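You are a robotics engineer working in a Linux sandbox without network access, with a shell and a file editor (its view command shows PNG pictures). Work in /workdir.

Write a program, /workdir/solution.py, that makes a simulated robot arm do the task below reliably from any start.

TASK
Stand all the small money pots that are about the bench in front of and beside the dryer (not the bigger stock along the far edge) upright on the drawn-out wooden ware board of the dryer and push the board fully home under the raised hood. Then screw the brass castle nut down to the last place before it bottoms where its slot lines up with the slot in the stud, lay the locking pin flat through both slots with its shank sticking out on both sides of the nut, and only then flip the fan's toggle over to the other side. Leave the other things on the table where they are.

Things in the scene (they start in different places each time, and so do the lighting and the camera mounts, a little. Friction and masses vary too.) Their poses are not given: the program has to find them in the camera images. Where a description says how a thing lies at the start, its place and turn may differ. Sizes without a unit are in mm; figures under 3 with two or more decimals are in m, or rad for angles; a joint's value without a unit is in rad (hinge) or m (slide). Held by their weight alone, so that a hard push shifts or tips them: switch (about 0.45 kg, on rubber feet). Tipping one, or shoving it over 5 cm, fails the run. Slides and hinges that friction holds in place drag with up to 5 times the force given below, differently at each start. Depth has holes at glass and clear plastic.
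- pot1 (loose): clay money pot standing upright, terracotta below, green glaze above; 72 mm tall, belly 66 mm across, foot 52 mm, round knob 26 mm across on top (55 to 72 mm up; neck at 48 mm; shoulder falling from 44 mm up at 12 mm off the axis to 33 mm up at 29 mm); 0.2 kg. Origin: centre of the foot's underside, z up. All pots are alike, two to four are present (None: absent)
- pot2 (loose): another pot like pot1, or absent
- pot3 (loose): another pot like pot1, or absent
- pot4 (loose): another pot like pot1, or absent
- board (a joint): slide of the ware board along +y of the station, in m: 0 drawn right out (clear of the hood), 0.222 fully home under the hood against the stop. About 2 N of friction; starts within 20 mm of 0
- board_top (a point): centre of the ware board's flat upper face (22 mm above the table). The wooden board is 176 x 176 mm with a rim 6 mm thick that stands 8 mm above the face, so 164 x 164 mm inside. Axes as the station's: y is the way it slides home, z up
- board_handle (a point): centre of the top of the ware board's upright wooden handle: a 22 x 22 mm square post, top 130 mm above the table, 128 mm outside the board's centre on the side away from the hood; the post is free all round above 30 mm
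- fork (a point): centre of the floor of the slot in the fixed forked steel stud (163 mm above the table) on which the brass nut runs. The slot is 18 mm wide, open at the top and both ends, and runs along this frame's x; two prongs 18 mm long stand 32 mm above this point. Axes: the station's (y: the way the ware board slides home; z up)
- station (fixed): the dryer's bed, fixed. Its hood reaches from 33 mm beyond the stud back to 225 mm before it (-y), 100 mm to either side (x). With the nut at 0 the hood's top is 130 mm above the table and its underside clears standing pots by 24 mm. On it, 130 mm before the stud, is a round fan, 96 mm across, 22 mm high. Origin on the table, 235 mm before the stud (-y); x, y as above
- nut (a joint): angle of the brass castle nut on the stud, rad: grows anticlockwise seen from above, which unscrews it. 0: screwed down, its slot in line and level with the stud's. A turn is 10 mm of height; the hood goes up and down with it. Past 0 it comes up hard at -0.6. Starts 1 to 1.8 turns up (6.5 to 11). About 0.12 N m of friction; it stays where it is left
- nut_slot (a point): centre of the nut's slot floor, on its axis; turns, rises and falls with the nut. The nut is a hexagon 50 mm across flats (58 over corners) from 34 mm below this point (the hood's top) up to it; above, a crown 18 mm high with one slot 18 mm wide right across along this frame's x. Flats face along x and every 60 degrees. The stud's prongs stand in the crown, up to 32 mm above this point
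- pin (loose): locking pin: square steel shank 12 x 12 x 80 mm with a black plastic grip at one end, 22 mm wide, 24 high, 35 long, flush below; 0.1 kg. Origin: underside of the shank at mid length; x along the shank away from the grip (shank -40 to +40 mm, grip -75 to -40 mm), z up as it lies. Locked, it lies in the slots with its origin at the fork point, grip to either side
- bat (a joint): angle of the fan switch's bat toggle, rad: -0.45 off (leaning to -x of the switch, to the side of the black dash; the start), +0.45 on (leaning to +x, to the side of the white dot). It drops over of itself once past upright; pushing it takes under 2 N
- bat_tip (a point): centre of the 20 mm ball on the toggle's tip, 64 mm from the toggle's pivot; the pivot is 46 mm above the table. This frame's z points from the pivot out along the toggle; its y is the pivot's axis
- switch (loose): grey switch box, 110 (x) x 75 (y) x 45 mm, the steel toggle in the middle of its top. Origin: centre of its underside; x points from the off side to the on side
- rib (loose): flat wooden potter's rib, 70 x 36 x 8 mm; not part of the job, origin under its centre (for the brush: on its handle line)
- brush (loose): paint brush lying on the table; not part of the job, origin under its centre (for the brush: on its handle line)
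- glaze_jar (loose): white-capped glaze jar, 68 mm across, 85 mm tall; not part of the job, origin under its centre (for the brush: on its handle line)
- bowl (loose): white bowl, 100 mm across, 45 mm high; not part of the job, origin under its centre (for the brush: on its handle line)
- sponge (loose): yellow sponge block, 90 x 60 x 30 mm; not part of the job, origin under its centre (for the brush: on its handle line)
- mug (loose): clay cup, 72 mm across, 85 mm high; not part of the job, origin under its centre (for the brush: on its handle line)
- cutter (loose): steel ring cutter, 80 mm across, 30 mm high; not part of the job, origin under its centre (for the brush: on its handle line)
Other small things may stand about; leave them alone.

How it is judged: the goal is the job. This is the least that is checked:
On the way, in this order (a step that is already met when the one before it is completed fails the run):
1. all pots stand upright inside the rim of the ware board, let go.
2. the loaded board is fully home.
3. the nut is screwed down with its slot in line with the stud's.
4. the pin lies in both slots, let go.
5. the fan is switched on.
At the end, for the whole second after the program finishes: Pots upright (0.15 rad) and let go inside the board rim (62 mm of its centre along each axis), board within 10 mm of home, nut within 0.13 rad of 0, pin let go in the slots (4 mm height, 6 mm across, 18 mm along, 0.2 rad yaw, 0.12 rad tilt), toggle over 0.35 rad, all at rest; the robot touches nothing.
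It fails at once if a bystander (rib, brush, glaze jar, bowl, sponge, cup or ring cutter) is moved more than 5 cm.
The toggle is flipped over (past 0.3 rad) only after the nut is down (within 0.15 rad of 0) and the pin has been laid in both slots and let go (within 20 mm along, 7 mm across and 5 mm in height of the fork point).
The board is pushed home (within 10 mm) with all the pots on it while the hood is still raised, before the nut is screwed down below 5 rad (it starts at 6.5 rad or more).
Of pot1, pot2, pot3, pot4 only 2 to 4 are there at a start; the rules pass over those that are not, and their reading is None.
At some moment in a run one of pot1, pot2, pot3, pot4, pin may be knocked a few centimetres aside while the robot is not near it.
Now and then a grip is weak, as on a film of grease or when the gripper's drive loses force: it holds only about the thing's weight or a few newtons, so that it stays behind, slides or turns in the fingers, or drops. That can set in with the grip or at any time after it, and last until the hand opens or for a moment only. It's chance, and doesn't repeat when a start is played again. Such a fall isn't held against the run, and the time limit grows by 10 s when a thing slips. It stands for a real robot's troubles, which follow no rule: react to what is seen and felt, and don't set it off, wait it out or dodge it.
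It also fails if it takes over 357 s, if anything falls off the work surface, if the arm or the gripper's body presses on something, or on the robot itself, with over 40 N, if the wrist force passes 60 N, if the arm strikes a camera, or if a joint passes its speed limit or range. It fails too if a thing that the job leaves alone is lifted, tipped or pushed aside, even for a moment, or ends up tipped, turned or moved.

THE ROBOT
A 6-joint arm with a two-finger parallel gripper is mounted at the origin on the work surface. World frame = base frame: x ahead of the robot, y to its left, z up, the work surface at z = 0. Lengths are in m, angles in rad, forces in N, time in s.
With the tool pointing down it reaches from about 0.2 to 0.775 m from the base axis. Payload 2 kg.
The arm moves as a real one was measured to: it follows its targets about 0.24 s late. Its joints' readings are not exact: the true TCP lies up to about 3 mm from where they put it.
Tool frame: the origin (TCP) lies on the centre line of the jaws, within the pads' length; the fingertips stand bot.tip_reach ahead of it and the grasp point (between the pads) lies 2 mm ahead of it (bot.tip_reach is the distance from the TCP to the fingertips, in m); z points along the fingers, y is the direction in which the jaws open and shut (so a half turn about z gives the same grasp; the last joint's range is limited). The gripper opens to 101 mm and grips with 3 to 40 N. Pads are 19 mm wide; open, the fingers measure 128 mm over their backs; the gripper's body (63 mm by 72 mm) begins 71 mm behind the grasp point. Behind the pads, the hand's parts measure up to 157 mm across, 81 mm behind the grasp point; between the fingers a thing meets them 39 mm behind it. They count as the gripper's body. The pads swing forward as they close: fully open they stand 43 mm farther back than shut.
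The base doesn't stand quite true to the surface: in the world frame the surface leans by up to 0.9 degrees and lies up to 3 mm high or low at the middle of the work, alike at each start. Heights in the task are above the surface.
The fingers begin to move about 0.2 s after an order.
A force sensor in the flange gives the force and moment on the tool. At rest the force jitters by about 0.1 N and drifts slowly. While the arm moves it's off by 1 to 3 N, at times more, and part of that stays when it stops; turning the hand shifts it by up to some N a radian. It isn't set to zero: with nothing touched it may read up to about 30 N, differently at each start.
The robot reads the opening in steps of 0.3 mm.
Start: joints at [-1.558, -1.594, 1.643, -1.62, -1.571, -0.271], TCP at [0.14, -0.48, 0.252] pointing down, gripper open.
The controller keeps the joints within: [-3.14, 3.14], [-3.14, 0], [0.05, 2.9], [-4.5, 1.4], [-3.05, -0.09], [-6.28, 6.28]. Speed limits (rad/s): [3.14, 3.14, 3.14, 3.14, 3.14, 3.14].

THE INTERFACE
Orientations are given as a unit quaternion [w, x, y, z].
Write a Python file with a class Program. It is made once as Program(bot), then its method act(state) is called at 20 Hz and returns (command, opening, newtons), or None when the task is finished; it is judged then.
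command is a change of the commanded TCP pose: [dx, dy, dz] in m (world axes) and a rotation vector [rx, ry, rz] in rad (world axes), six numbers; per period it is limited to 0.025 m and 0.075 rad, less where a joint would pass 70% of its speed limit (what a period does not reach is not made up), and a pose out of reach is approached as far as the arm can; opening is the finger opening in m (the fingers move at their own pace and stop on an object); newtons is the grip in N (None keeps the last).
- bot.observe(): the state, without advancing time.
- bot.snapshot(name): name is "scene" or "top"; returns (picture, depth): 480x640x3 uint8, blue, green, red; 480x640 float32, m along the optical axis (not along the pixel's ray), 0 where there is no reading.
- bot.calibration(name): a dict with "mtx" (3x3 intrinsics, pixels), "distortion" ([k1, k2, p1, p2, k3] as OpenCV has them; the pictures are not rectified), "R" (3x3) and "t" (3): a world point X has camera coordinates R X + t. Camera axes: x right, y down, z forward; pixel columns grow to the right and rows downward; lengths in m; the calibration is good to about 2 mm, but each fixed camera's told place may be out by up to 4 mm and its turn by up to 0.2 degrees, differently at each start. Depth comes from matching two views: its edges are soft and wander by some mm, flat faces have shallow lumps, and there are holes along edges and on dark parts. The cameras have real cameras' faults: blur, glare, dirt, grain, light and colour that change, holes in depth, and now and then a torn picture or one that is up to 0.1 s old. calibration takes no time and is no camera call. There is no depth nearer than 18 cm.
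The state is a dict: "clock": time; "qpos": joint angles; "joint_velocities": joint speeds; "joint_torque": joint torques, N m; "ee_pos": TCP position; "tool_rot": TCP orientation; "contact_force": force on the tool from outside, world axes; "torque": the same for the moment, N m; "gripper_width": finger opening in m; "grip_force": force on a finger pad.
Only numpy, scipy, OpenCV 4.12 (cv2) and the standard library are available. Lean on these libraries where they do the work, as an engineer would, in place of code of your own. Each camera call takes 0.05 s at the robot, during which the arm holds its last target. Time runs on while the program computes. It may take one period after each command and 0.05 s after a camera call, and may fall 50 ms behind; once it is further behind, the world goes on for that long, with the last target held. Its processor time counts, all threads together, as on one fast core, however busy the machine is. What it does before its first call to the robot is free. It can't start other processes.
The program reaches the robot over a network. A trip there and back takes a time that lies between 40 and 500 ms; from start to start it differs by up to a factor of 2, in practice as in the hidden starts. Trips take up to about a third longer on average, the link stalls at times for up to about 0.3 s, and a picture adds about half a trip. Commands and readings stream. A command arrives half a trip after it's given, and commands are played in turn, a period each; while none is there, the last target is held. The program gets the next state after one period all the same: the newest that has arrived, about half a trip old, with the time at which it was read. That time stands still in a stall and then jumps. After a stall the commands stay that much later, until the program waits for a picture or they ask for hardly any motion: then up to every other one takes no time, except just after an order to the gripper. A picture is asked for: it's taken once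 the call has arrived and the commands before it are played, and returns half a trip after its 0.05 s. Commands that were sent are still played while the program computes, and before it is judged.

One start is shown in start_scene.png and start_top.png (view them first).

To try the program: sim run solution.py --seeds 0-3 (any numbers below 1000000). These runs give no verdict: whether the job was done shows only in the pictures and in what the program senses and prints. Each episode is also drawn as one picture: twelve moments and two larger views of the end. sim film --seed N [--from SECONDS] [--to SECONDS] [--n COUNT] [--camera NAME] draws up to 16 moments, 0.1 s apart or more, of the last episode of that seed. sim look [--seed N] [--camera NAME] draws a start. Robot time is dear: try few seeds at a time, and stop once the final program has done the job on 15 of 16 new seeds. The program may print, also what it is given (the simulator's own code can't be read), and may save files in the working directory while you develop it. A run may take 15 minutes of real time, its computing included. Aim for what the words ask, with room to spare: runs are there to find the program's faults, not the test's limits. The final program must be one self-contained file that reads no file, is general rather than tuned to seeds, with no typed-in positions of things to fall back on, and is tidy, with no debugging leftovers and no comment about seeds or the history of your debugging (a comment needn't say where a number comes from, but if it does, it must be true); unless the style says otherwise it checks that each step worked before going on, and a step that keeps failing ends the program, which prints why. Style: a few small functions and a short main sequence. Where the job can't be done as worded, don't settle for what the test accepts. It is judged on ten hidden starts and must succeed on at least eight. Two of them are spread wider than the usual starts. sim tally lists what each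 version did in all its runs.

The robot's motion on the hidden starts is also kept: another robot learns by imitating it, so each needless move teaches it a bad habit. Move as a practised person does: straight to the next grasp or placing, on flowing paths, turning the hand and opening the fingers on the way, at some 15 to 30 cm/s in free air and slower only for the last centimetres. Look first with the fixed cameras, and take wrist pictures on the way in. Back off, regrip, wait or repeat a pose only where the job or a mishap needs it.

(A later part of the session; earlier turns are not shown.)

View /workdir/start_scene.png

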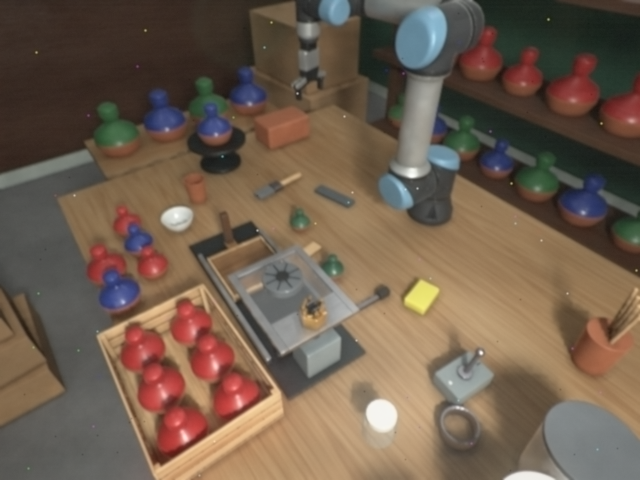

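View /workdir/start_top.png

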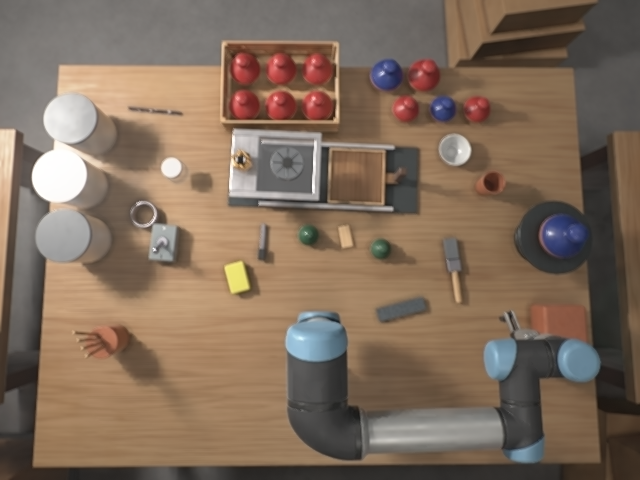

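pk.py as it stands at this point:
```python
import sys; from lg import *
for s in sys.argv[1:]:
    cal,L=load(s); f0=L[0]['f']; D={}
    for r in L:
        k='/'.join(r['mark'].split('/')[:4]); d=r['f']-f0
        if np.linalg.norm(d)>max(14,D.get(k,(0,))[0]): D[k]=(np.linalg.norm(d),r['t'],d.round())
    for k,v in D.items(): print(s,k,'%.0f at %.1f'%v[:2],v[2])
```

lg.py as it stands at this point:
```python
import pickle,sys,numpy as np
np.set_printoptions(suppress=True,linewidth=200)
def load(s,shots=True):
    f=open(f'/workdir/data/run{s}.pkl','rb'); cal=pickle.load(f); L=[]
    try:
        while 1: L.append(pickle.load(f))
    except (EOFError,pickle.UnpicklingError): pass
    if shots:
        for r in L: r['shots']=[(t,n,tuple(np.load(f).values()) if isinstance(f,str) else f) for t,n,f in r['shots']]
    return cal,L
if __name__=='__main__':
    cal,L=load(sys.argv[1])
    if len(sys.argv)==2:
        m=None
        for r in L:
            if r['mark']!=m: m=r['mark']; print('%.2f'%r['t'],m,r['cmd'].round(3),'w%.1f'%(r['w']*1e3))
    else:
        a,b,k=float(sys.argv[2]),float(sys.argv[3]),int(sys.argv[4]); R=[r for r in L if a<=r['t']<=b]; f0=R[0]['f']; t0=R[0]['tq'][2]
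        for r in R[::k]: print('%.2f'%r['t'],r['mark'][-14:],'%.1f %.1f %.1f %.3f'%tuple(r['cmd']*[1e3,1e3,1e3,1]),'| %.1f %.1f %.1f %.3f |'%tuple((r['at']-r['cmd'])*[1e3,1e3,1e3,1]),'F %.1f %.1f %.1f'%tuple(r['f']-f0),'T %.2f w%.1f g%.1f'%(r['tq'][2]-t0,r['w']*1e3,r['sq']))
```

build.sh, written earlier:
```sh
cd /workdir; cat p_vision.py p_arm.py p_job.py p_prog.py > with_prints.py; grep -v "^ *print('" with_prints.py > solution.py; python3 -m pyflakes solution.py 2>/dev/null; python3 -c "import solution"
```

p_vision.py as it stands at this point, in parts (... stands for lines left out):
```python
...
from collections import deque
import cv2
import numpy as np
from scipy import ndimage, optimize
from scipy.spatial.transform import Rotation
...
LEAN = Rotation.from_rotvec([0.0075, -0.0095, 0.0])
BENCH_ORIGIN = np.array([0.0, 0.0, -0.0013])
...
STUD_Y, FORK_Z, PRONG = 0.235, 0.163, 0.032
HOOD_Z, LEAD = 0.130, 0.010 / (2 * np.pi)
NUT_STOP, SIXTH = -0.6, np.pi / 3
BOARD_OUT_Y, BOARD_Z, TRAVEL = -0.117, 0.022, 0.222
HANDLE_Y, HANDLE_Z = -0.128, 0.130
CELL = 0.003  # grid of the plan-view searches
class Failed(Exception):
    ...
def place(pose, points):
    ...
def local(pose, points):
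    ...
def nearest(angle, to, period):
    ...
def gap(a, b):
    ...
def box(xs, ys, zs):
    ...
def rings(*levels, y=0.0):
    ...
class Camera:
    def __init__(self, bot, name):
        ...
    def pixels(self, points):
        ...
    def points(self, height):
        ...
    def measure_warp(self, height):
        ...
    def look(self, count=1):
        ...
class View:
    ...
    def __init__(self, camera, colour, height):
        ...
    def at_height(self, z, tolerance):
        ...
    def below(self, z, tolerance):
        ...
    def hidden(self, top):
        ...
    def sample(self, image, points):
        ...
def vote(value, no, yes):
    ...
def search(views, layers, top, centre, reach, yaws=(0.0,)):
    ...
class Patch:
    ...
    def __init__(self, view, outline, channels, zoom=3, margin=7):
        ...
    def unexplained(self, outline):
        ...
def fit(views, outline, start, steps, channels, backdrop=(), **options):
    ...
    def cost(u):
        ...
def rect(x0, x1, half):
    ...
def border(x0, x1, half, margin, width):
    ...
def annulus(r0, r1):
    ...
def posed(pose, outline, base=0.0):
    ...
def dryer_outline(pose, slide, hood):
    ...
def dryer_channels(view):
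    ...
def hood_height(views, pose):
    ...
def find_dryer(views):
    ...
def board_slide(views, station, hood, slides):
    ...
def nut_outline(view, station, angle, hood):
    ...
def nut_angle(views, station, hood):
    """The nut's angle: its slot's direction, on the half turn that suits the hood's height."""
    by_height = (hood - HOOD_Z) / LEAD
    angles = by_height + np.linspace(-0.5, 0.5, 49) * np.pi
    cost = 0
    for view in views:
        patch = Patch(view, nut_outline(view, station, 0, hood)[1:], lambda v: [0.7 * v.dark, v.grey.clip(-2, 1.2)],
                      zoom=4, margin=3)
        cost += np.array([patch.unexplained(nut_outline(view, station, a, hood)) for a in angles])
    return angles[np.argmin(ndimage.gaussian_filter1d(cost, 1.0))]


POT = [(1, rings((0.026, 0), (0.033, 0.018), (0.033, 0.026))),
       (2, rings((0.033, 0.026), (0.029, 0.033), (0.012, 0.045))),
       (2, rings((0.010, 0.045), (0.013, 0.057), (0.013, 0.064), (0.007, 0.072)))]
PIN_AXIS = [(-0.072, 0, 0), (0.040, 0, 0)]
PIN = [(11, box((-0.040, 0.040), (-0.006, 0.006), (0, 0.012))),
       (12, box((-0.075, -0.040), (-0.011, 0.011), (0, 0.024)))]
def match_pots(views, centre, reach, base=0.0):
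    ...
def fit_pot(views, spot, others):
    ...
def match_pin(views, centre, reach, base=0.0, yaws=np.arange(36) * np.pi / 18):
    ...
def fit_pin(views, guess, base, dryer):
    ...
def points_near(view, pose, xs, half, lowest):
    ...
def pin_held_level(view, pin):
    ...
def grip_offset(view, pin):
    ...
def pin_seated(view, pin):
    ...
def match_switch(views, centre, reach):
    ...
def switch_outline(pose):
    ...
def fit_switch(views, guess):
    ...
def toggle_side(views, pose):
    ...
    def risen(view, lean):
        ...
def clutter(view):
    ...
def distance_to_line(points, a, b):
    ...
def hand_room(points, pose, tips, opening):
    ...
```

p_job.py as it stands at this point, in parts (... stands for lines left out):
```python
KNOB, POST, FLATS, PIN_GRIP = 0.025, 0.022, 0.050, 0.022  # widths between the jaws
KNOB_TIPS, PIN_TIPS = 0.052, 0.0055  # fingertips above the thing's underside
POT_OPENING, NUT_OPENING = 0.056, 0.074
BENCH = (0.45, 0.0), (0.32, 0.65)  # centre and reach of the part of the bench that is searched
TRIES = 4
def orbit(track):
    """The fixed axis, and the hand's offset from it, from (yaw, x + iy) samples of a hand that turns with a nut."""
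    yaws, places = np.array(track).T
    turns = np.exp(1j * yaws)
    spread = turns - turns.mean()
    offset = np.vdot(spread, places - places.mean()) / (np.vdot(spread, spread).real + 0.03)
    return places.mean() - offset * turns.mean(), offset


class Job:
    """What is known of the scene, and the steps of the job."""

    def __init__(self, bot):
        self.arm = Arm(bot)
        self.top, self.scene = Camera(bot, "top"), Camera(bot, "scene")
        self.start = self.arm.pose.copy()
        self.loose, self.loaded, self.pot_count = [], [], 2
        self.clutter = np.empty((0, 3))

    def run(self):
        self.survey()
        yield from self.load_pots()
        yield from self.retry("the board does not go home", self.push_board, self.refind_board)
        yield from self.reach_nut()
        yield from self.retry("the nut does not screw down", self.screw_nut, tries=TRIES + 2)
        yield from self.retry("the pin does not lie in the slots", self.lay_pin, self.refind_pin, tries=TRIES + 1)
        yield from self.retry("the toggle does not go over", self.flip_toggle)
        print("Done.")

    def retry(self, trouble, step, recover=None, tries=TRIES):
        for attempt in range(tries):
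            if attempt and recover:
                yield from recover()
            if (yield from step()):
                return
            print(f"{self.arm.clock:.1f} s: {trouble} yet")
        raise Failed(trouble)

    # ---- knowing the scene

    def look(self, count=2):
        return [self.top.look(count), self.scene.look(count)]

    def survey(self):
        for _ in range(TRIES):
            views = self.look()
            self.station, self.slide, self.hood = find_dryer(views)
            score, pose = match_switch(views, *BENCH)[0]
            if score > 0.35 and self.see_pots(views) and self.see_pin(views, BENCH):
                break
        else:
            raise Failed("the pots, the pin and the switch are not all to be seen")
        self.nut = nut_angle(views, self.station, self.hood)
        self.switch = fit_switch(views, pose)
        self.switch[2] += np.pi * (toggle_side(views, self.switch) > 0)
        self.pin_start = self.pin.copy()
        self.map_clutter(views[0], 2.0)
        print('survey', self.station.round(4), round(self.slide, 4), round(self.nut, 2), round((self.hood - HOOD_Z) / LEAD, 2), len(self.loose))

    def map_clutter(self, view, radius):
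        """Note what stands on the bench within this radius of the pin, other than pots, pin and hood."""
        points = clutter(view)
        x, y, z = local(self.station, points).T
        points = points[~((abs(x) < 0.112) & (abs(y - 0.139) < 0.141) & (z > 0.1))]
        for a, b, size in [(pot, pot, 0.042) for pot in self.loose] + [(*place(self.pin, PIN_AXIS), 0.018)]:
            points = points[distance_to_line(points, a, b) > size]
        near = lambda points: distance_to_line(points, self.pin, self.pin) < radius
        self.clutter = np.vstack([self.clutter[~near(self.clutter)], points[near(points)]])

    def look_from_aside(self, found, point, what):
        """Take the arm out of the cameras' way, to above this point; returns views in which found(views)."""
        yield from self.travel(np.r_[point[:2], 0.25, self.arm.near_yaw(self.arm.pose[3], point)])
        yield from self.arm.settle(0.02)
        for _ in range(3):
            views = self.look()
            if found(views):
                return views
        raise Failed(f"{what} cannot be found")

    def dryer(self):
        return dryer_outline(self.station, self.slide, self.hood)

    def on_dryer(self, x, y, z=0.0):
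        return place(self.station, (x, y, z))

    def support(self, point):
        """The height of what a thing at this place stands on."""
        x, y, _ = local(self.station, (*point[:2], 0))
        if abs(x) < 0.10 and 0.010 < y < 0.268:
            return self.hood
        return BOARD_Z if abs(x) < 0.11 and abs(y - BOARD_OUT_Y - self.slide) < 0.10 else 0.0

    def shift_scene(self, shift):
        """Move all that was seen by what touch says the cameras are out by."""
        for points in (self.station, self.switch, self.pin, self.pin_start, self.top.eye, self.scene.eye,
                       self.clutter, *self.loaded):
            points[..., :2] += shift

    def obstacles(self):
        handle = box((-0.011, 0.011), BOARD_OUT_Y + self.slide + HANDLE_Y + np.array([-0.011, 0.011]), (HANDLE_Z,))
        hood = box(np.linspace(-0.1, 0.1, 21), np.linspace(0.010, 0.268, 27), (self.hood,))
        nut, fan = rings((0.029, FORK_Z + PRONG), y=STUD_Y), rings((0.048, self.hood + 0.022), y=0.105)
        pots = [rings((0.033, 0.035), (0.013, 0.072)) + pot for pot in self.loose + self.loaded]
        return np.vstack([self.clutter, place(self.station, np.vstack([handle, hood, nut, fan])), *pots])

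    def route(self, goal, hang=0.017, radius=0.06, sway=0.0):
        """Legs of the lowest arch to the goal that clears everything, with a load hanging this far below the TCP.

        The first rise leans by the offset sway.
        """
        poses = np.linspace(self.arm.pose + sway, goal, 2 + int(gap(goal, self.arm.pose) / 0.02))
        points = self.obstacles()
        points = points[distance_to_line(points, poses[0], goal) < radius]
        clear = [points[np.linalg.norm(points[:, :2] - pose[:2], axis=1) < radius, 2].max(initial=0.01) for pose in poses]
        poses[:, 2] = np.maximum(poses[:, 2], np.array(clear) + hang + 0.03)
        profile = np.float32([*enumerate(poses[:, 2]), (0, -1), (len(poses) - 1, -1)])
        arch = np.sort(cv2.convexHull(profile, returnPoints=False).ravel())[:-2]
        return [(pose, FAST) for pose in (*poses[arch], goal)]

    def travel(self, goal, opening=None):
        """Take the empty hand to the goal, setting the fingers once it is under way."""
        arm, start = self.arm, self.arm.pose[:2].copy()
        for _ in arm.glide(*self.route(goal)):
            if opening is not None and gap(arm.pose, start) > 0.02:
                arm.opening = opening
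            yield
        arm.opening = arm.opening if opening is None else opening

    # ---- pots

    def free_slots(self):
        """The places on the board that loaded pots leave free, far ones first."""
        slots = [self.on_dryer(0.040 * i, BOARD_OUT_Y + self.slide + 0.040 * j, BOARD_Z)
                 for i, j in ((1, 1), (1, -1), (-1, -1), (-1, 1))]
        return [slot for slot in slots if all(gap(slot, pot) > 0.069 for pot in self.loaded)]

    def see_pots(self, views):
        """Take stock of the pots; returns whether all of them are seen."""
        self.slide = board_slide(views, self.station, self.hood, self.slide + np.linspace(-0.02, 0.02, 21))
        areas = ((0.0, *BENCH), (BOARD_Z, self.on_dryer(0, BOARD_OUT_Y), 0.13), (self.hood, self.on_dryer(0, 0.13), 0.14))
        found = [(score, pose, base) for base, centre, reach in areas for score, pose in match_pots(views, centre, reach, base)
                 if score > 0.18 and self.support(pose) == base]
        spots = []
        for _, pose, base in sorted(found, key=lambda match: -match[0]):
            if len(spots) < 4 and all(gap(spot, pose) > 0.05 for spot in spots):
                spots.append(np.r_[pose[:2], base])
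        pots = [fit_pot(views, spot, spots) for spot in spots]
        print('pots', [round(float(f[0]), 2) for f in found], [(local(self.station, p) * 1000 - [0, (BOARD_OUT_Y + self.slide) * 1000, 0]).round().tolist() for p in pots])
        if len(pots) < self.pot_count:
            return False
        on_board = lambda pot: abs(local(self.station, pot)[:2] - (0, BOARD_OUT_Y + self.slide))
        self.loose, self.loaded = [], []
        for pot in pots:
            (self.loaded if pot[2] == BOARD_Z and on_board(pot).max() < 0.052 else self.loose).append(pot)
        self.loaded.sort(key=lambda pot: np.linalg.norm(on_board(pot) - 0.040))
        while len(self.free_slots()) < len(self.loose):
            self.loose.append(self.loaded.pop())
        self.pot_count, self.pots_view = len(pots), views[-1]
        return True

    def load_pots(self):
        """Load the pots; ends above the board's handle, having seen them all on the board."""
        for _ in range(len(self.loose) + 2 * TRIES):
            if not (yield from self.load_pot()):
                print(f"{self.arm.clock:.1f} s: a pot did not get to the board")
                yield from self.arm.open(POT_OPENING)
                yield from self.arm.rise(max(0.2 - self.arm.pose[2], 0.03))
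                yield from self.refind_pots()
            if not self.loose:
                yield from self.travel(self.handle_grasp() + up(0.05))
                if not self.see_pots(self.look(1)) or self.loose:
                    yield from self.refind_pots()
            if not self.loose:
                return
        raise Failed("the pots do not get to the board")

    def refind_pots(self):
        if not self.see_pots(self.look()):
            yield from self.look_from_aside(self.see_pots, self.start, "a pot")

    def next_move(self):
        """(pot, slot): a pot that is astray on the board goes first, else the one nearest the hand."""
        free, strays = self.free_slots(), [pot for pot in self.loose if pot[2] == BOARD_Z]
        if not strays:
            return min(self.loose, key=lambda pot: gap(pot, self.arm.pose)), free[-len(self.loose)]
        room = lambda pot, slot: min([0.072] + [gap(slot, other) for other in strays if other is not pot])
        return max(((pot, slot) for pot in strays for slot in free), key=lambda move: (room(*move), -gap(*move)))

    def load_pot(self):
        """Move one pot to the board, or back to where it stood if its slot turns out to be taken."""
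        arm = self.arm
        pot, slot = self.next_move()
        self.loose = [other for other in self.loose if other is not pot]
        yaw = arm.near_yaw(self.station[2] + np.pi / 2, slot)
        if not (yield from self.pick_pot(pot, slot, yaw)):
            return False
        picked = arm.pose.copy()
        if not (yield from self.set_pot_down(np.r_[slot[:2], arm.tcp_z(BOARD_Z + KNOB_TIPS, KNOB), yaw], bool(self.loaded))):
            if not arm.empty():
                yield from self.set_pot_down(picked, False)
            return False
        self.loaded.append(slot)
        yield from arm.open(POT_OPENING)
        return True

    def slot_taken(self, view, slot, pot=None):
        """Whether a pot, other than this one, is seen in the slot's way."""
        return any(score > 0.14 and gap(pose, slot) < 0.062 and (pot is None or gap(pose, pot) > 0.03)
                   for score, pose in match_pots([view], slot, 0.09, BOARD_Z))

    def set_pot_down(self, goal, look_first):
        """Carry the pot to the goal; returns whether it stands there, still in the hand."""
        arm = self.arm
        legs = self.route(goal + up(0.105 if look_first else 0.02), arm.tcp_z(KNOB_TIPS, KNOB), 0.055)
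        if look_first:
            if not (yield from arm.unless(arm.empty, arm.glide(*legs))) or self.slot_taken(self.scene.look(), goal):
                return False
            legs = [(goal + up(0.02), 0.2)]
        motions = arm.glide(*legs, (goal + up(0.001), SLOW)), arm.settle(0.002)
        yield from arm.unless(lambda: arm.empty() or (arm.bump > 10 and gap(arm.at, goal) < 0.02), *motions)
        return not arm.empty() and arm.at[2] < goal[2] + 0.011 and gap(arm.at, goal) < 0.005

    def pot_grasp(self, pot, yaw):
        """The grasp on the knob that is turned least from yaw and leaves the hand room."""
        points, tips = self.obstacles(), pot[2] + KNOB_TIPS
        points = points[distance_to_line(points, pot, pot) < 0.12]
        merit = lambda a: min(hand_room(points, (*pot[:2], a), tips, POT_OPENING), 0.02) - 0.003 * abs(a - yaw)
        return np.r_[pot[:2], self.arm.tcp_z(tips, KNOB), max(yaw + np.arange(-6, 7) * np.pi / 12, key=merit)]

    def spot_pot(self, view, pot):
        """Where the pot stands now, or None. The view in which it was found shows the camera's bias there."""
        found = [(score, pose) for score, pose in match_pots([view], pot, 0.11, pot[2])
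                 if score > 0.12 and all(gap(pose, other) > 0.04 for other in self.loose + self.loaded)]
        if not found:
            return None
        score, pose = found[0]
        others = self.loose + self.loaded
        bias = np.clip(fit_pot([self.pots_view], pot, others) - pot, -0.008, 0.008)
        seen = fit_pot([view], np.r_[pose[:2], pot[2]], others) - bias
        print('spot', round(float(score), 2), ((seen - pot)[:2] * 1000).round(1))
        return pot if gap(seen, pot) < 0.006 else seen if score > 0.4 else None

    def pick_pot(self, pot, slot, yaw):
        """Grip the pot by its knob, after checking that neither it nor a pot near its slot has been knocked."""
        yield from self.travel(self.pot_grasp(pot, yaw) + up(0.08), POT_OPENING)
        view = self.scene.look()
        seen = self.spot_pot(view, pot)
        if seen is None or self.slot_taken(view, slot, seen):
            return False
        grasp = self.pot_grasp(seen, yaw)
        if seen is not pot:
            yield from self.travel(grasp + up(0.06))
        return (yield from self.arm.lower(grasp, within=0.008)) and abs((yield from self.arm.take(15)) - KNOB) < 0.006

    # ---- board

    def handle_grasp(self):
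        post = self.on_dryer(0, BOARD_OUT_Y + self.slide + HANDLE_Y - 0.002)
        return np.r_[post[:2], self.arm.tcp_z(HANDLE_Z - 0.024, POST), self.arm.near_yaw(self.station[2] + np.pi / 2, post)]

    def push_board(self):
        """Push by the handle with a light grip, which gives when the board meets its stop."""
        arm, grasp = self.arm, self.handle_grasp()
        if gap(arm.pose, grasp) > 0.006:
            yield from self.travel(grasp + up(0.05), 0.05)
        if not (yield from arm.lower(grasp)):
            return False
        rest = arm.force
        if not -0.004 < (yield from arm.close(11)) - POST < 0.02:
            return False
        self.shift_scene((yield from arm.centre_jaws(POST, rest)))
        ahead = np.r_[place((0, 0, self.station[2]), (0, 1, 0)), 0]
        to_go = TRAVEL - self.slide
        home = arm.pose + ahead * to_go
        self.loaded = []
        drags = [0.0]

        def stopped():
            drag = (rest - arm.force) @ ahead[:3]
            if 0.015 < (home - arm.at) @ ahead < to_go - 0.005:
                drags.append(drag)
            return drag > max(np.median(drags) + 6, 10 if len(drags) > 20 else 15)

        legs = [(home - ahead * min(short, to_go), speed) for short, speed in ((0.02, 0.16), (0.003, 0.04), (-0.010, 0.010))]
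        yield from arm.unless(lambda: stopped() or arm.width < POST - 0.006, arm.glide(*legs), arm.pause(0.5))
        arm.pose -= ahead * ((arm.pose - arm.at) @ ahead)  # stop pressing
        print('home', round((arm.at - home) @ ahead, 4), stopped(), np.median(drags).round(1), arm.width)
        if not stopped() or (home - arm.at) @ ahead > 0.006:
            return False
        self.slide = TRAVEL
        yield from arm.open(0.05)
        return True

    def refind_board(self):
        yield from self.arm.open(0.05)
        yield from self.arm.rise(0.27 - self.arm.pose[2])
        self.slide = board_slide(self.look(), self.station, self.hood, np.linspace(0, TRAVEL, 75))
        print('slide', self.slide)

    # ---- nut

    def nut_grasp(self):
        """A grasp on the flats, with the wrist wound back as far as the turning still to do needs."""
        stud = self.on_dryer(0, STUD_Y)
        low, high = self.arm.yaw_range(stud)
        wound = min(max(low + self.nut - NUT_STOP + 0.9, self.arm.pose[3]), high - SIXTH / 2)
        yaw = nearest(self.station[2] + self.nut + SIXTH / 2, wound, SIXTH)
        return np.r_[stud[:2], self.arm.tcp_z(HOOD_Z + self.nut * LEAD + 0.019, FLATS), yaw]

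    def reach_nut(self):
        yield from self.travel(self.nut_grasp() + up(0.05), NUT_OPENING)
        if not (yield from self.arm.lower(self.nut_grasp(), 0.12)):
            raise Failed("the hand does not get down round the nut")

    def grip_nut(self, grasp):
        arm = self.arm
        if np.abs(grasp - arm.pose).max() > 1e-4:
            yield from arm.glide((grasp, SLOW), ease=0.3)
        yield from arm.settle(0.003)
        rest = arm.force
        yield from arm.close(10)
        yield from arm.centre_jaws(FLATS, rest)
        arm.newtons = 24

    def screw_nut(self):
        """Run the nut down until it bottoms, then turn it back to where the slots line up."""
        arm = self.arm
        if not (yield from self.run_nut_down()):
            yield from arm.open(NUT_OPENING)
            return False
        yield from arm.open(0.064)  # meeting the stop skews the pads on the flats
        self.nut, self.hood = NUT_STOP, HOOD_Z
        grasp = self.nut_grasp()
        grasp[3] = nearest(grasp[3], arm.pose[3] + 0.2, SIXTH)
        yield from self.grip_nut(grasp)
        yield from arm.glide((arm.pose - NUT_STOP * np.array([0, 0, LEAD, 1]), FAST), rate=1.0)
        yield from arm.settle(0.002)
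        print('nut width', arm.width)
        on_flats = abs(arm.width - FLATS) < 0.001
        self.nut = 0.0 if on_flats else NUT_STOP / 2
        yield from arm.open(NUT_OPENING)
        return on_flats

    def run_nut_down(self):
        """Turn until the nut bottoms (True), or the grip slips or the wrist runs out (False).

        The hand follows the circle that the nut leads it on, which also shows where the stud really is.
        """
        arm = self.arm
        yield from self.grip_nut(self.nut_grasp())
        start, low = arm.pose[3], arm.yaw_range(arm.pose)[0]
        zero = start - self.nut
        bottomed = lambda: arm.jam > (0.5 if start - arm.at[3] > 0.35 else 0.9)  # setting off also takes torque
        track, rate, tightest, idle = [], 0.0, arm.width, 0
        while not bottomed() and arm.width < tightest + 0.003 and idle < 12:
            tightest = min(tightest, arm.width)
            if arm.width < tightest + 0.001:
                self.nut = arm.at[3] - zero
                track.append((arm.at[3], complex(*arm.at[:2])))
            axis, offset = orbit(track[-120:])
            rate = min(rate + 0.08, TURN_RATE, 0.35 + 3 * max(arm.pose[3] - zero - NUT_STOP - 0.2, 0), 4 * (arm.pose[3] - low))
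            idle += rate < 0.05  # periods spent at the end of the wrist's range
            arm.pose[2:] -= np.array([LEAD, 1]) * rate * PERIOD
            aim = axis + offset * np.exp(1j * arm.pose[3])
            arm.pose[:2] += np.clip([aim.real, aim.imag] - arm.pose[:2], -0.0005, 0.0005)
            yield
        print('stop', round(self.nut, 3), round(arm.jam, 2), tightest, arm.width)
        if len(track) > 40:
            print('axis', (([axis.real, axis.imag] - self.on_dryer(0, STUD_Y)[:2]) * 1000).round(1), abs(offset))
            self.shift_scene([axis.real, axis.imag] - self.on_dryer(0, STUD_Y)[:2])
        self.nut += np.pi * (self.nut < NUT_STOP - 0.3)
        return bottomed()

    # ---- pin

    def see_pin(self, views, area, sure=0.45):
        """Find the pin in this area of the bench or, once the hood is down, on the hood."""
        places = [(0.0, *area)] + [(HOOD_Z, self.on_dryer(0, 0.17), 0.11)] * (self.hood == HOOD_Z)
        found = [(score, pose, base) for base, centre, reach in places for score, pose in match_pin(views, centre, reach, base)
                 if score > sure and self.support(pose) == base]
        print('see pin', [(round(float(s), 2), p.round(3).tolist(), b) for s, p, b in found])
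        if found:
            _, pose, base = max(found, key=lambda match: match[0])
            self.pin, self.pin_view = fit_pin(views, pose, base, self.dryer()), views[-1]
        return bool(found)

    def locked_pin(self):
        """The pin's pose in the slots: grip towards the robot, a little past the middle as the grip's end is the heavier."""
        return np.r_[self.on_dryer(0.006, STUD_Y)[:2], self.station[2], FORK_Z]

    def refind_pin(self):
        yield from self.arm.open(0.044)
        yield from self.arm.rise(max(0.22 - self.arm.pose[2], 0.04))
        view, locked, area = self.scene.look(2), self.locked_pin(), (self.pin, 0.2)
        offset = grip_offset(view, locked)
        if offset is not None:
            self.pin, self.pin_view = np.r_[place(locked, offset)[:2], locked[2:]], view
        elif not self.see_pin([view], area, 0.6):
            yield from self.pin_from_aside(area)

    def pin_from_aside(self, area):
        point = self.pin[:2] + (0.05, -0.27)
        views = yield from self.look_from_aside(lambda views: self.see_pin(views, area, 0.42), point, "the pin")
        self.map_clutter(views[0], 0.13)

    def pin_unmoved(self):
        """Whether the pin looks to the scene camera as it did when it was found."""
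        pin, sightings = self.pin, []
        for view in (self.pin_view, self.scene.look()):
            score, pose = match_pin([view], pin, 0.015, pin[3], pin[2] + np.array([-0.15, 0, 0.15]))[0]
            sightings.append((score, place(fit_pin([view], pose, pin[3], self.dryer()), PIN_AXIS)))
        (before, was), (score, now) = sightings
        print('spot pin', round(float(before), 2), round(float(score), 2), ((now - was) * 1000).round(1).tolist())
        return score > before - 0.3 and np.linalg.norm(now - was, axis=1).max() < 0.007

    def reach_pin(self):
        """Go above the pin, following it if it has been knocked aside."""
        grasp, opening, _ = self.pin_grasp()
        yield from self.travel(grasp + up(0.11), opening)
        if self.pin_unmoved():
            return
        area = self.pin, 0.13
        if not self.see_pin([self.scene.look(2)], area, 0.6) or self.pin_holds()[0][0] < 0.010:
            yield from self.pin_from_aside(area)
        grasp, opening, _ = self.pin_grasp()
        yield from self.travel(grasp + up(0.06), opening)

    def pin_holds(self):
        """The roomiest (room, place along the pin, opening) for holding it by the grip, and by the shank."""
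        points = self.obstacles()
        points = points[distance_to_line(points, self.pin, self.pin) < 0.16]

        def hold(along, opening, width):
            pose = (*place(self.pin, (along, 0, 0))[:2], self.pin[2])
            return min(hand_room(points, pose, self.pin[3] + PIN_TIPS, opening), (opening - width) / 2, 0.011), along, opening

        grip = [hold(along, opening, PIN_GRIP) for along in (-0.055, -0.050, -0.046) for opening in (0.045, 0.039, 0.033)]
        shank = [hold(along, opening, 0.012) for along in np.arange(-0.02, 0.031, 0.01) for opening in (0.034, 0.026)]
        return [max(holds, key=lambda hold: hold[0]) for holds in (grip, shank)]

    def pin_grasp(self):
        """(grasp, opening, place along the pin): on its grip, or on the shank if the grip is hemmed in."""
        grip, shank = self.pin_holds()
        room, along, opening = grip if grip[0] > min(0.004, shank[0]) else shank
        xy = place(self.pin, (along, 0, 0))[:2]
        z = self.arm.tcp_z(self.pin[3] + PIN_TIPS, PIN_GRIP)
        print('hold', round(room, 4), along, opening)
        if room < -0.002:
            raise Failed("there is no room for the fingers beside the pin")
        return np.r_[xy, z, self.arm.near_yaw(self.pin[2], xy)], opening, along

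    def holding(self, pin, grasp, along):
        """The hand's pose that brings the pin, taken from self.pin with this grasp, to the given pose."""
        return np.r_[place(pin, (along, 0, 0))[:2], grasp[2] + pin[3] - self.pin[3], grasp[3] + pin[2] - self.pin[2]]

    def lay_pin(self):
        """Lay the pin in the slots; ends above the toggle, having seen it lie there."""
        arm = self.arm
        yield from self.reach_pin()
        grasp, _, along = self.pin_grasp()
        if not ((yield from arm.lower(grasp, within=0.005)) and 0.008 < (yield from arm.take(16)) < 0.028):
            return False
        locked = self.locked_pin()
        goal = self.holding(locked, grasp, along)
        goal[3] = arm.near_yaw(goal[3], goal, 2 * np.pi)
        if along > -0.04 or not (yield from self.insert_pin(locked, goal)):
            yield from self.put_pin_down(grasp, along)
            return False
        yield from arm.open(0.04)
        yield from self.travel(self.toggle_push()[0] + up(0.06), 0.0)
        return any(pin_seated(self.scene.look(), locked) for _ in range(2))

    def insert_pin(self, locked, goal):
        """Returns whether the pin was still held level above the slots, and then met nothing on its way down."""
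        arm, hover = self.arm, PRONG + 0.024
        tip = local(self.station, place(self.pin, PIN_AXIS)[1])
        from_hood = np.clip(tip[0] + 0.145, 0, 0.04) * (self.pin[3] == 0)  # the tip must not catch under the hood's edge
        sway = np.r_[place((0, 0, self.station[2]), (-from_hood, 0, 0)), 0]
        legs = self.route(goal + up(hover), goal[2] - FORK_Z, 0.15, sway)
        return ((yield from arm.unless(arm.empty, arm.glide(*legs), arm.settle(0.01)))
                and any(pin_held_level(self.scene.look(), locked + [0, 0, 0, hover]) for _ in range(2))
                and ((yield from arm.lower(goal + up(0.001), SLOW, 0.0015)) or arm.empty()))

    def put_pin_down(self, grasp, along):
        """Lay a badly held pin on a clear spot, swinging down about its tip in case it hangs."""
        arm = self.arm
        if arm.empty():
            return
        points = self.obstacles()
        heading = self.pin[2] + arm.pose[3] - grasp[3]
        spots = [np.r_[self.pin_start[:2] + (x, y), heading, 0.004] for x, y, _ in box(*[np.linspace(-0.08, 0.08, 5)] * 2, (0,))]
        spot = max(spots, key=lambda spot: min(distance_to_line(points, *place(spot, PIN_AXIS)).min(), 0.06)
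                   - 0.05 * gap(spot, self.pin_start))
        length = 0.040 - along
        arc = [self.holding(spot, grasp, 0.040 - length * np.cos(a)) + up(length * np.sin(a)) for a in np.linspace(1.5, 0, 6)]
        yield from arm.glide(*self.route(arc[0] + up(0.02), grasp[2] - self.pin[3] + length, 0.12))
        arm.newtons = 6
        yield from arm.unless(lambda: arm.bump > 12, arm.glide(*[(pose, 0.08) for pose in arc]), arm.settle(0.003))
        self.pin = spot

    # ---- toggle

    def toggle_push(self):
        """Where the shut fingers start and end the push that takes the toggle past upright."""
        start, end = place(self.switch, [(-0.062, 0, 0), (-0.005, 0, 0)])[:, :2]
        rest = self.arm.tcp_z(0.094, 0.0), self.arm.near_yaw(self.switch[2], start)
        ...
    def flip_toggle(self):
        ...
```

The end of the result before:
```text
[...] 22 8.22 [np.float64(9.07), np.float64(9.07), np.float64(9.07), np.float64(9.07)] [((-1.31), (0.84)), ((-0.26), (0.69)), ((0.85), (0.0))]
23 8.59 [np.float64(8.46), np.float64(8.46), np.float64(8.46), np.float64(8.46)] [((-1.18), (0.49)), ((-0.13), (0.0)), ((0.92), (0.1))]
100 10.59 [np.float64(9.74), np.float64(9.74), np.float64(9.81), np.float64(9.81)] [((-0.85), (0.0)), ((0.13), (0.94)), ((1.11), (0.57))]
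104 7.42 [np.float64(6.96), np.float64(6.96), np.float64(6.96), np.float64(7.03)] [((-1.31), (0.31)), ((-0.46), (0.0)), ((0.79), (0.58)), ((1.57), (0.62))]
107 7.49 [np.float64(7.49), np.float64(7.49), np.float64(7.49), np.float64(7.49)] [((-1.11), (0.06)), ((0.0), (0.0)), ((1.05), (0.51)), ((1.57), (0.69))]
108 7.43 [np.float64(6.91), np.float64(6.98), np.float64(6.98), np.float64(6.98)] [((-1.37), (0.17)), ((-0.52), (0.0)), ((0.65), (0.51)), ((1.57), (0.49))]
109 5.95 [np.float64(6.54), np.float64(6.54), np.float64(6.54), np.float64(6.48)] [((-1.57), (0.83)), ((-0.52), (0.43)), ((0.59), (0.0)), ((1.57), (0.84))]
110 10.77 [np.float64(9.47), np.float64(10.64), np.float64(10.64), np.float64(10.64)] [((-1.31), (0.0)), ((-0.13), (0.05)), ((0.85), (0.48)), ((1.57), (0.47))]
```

```bash
cd /workdir && python3 - <<'E'
s=open('p_vision.py').read()
s=s.replace('''"""The nut's angle: its slot's direction, on the half turn that suits the hood's height."""''','''"""The nut's angle, from its outline; the hood's height decides between angles that look alike."""''')
old="    return angles[np.argmin(ndimage.gaussian_filter1d(cost, 1.0))]\n"
assert old in s
s=s.replace(old,"    cost = ndimage.gaussian_filter1d(cost, 1.0)\n    return angles[np.argmin(cost / np.ptp(cost) + 0.2 * (angles - by_height) ** 2)]\n")
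open('p_vision.py','w').write(s)
s=open('p_job.py').read()
s=s.replace("arm.take(16)","arm.take(25)")
a=s.index("    def put_pin_down"); b=s.index("    # ---- toggle")
s=s[:a]+'''    def put_pin_down(self, grasp, along):
        """Lay a badly held pin on a clear spot. In case it hangs, swing down about its tip, dragging it so that it cannot jam."""
        arm = self.arm
        if arm.empty():
            return
        points, length, drag = self.obstacles(), 0.040 - along, 0.04
        heading = self.pin[2] + arm.pose[3] - grasp[3]
        spots = [np.r_[self.pin_start[:2] + (x, y), heading, 0.004] for x, y, _ in box(*[np.linspace(-0.09, 0.09, 7)] * 2, (0,))]
        room = lambda spot: distance_to_line(points, *place(spot, np.add(PIN_AXIS, [(0, 0, 0), (drag, 0, 0)]))).min()
        spot = max(spots, key=lambda spot: min(room(spot), 0.06) - 0.05 * gap(spot, self.pin_start))
        arc = [self.holding(spot, grasp, along + (length + drag) * (1 - np.cos(a))) + up(length * np.sin(a) - 0.012 * (1 - np.cos(a)))
               for a in np.linspace(1.5, 0, 8)]
        yield from arm.glide(*self.route(arc[0] + up(0.025), grasp[2] - self.pin[3] + length, 0.12))
        arm.newtons = 6
        yield from arm.unless(lambda: arm.bump > 12, arm.glide(*[(pose, 0.08) for pose in arc]), arm.settle(0.003))
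        self.pin = spot

'''+s[b:]
open('p_job.py','w').write(s)
E
bash build.sh; cat > p_hang.py <<'E'

def _run(self):
    arm = self.arm
    self.survey()
    for depth in (0.05, 0.072):
        grasp, opening, along = self.pin_grasp()
        yield from self.travel(grasp + up(0.05), opening)
        yield from arm.lower(grasp, within=0.005)
        print('took', (yield from arm.take(20)), arm.clock)
        at = lambda x, z: self.holding(np.r_[self.on_dryer(x - 0.04, 0.15)[:2], self.station[2], z], grasp, along)
        yield from arm.glide((arm.pose + up(0.095), 0.2), (at(-0.14, 0.095), 0.2), (at(-0.1 + depth, 0.095), 0.1))
        arm.newtons = 5
        yield from arm.glide((at(-0.1 + depth, 0.26), 0.08))
        arm.newtons = 25
        yield from arm.pause(0.7)
        print('put', arm.clock, arm.width)
        yield from self.put_pin_down(grasp, along)
        print('down', arm.clock, arm.width)
        yield from self.refind_pin()
        print(self.pin)
Job.run = _run
E
cat with_prints.py p_hang.py p_debug.py > dev.py; sim run dev.py --seeds 107; mv data/r_*.pkl data/run9107.pkl; python3 pk.py 9107; sim film --seed 107 --from 10 --to 34 --n 16
```

```text
seed 107: ran (39.89 s, 1.64 s of it while the program computed)
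  peaks (forces smoothed over 0.04 s; joint_speed as a share of its limit): {'wrist_N': 8.6, 'joint_speed': 0.44}
  printed:
    pots [0.74, 0.73] [[-190.0, -334.0, 0.0], [-277.0, -121.0, 0.0]]
    see pin [(0.81, [0.435, 0.177, 6.109], 0.0), (0.48, [0.213, -0.186, 1.222], 0.0)]
    survey [ 0.6308 -0.0394  0.0465] 0.0065 7.53 7.79 2
    hold 0.011 -0.055 0.045
    took 0.021910000000000002 6.9
    put 16.2 0.021284
    down 20.55 0.021597
    see pin [(0.88, [0.375, 0.142, 0.0], 0.0)]
    [0.36946936 0.14129617 0.05361111 0.        ]
    hold 0.011 -0.055 0.045
    took 0.022223 26.4083
    put 32.05 0.021284
    down 36.5583 0.021910000000000002
    see pin [(0.89, [0.378, 0.142, 0.0], 0.0)]
    [0.37214529 0.14125913 0.05583333 0.        ]
seed 107 drawn, picture: /workdir/pics/film_58_107.png
1 run
9107 take/close/until 15 at 26.3 [-5.  1. 14.]
picture: /workdir/pics/part_11_107.png
```

View /workdir/pics/part_11_107.png

```bash
cd /workdir && python3 lg.py 9107 33.5 36.7 4; sim film --seed 107 --from 34 --to 36.1 --n 4
```

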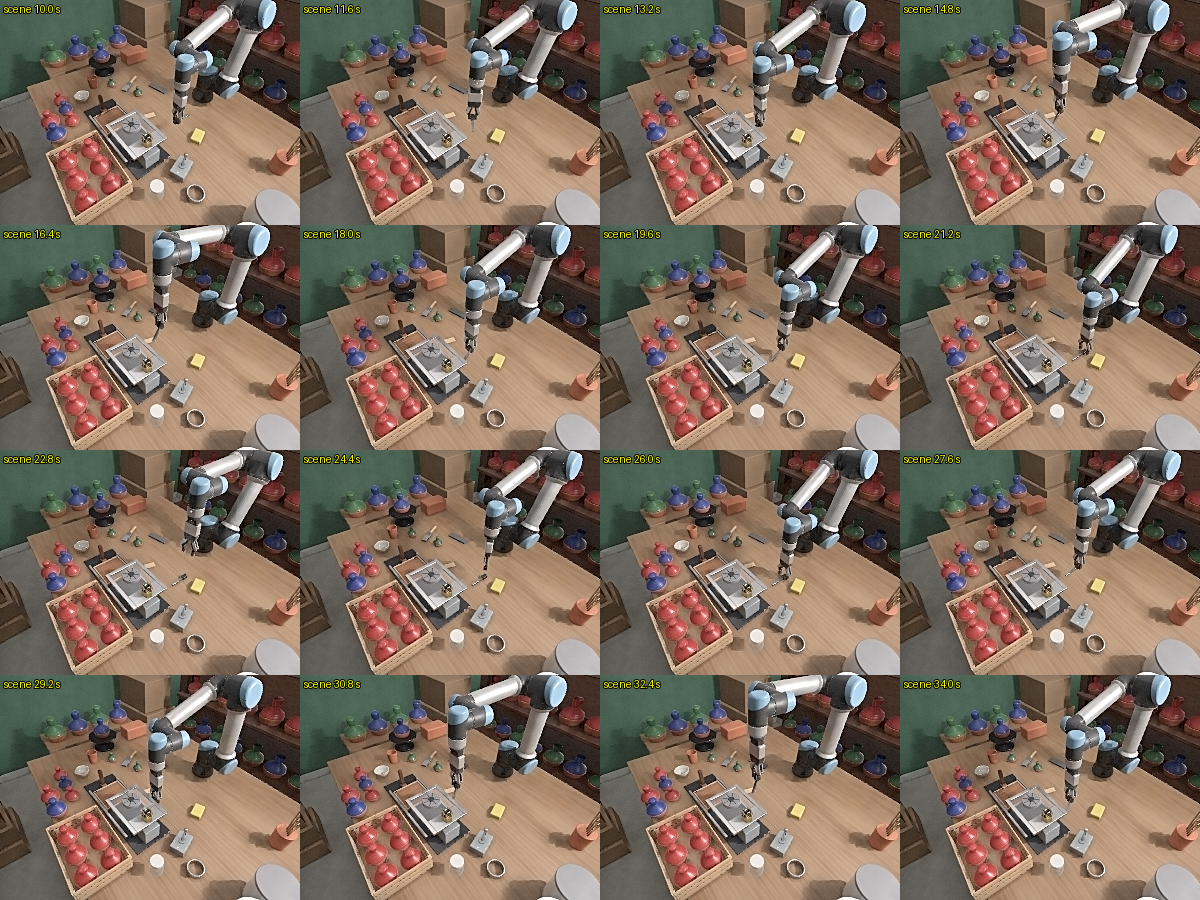

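```text
33.56 in_down/unless 442.9 151.0 130.4 -3.095 | 0.6 -0.1 17.7 -0.000 | F 0.0 0.0 0.0 T 0.00 w21.3 g18.3
33.76 in_down/unless 442.5 151.0 117.6 -3.095 | 0.4 0.0 18.7 0.000 | F 0.5 -0.7 0.7 T 0.01 w21.9 g6.8
33.96 in_down/unless 435.2 150.7 108.7 -3.095 | 7.7 0.4 23.2 -0.000 | F 0.5 -0.8 0.8 T 0.01 w21.9 g6.8
34.16 in_down/unless 419.9 150.0 107.3 -3.095 | 22.6 1.0 15.1 -0.000 | F 0.6 -0.9 1.1 T 0.00 w21.9 g6.8
34.36 in_down/unless 404.1 149.2 105.1 -3.095 | 33.5 1.5 7.5 -0.000 | F 0.5 -0.6 0.3 T -0.01 w21.9 g6.8
34.55 in_down/unless 388.6 148.5 101.5 -3.095 | 37.6 1.7 7.1 -0.000 | F 0.2 0.7 0.1 T -0.01 w21.9 g6.8
34.76 in_down/unless 373.6 147.8 96.1 -3.095 | 37.0 1.7 10.0 -0.000 | F 0.2 -0.6 1.6 T -0.01 w21.9 g6.9
34.96 in_down/unless 359.4 147.2 89.0 -3.095 | 36.0 1.7 14.2 -0.000 | F 1.2 -0.5 3.6 T -0.02 w21.9 g6.9
35.16 in_down/unless 346.4 146.5 79.9 -3.095 | 33.9 1.6 18.6 0.000 | F 1.7 -0.1 2.2 T -0.02 w21.9 g6.8
35.35 in_down/unless 335.1 146.0 68.7 -3.095 | 31.2 1.5 23.6 0.000 | F 0.8 0.1 1.9 T -0.01 w21.9 g6.6
35.56 in_down/unless 326.2 145.6 55.6 -3.095 | 26.0 1.2 28.1 0.000 | F 0.6 -1.1 3.1 T 0.00 w21.9 g6.3
35.76 in_down/unless 320.5 145.3 40.9 -3.095 | 19.8 0.9 32.5 0.000 | F 1.0 -0.2 1.5 T -0.01 w21.9 g6.1
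35.96 in_down/unless 318.0 145.2 27.9 -3.095 | 12.4 0.6 33.2 0.000 | F 0.3 -0.4 1.8 T 0.01 w21.9 g6.0
36.16 in_down/unless 317.6 145.2 24.7 -3.095 | 5.9 0.3 22.2 0.000 | F 0.3 -0.6 2.2 T -0.01 w21.9 g5.9
36.36 in_down/unless 317.6 145.2 24.7 -3.095 | 2.0 0.1 8.9 0.000 | F 0.1 -0.5 1.8 T -0.01 w21.9 g5.8
36.56 pin/open/until 317.6 145.2 24.7 -3.095 | 0.5 0.0 2.2 0.000 | F 0.8 -0.3 1.8 T -0.00 w21.9 g5.8
36.58 pin/open/until 317.6 145.2 24.7 -3.095 | 0.4 0.0 1.8 0.000 | F 0.9 -0.6 1.8 T -0.00 w21.9 g5.8
picture: /workdir/pics/part_12_107.png
```

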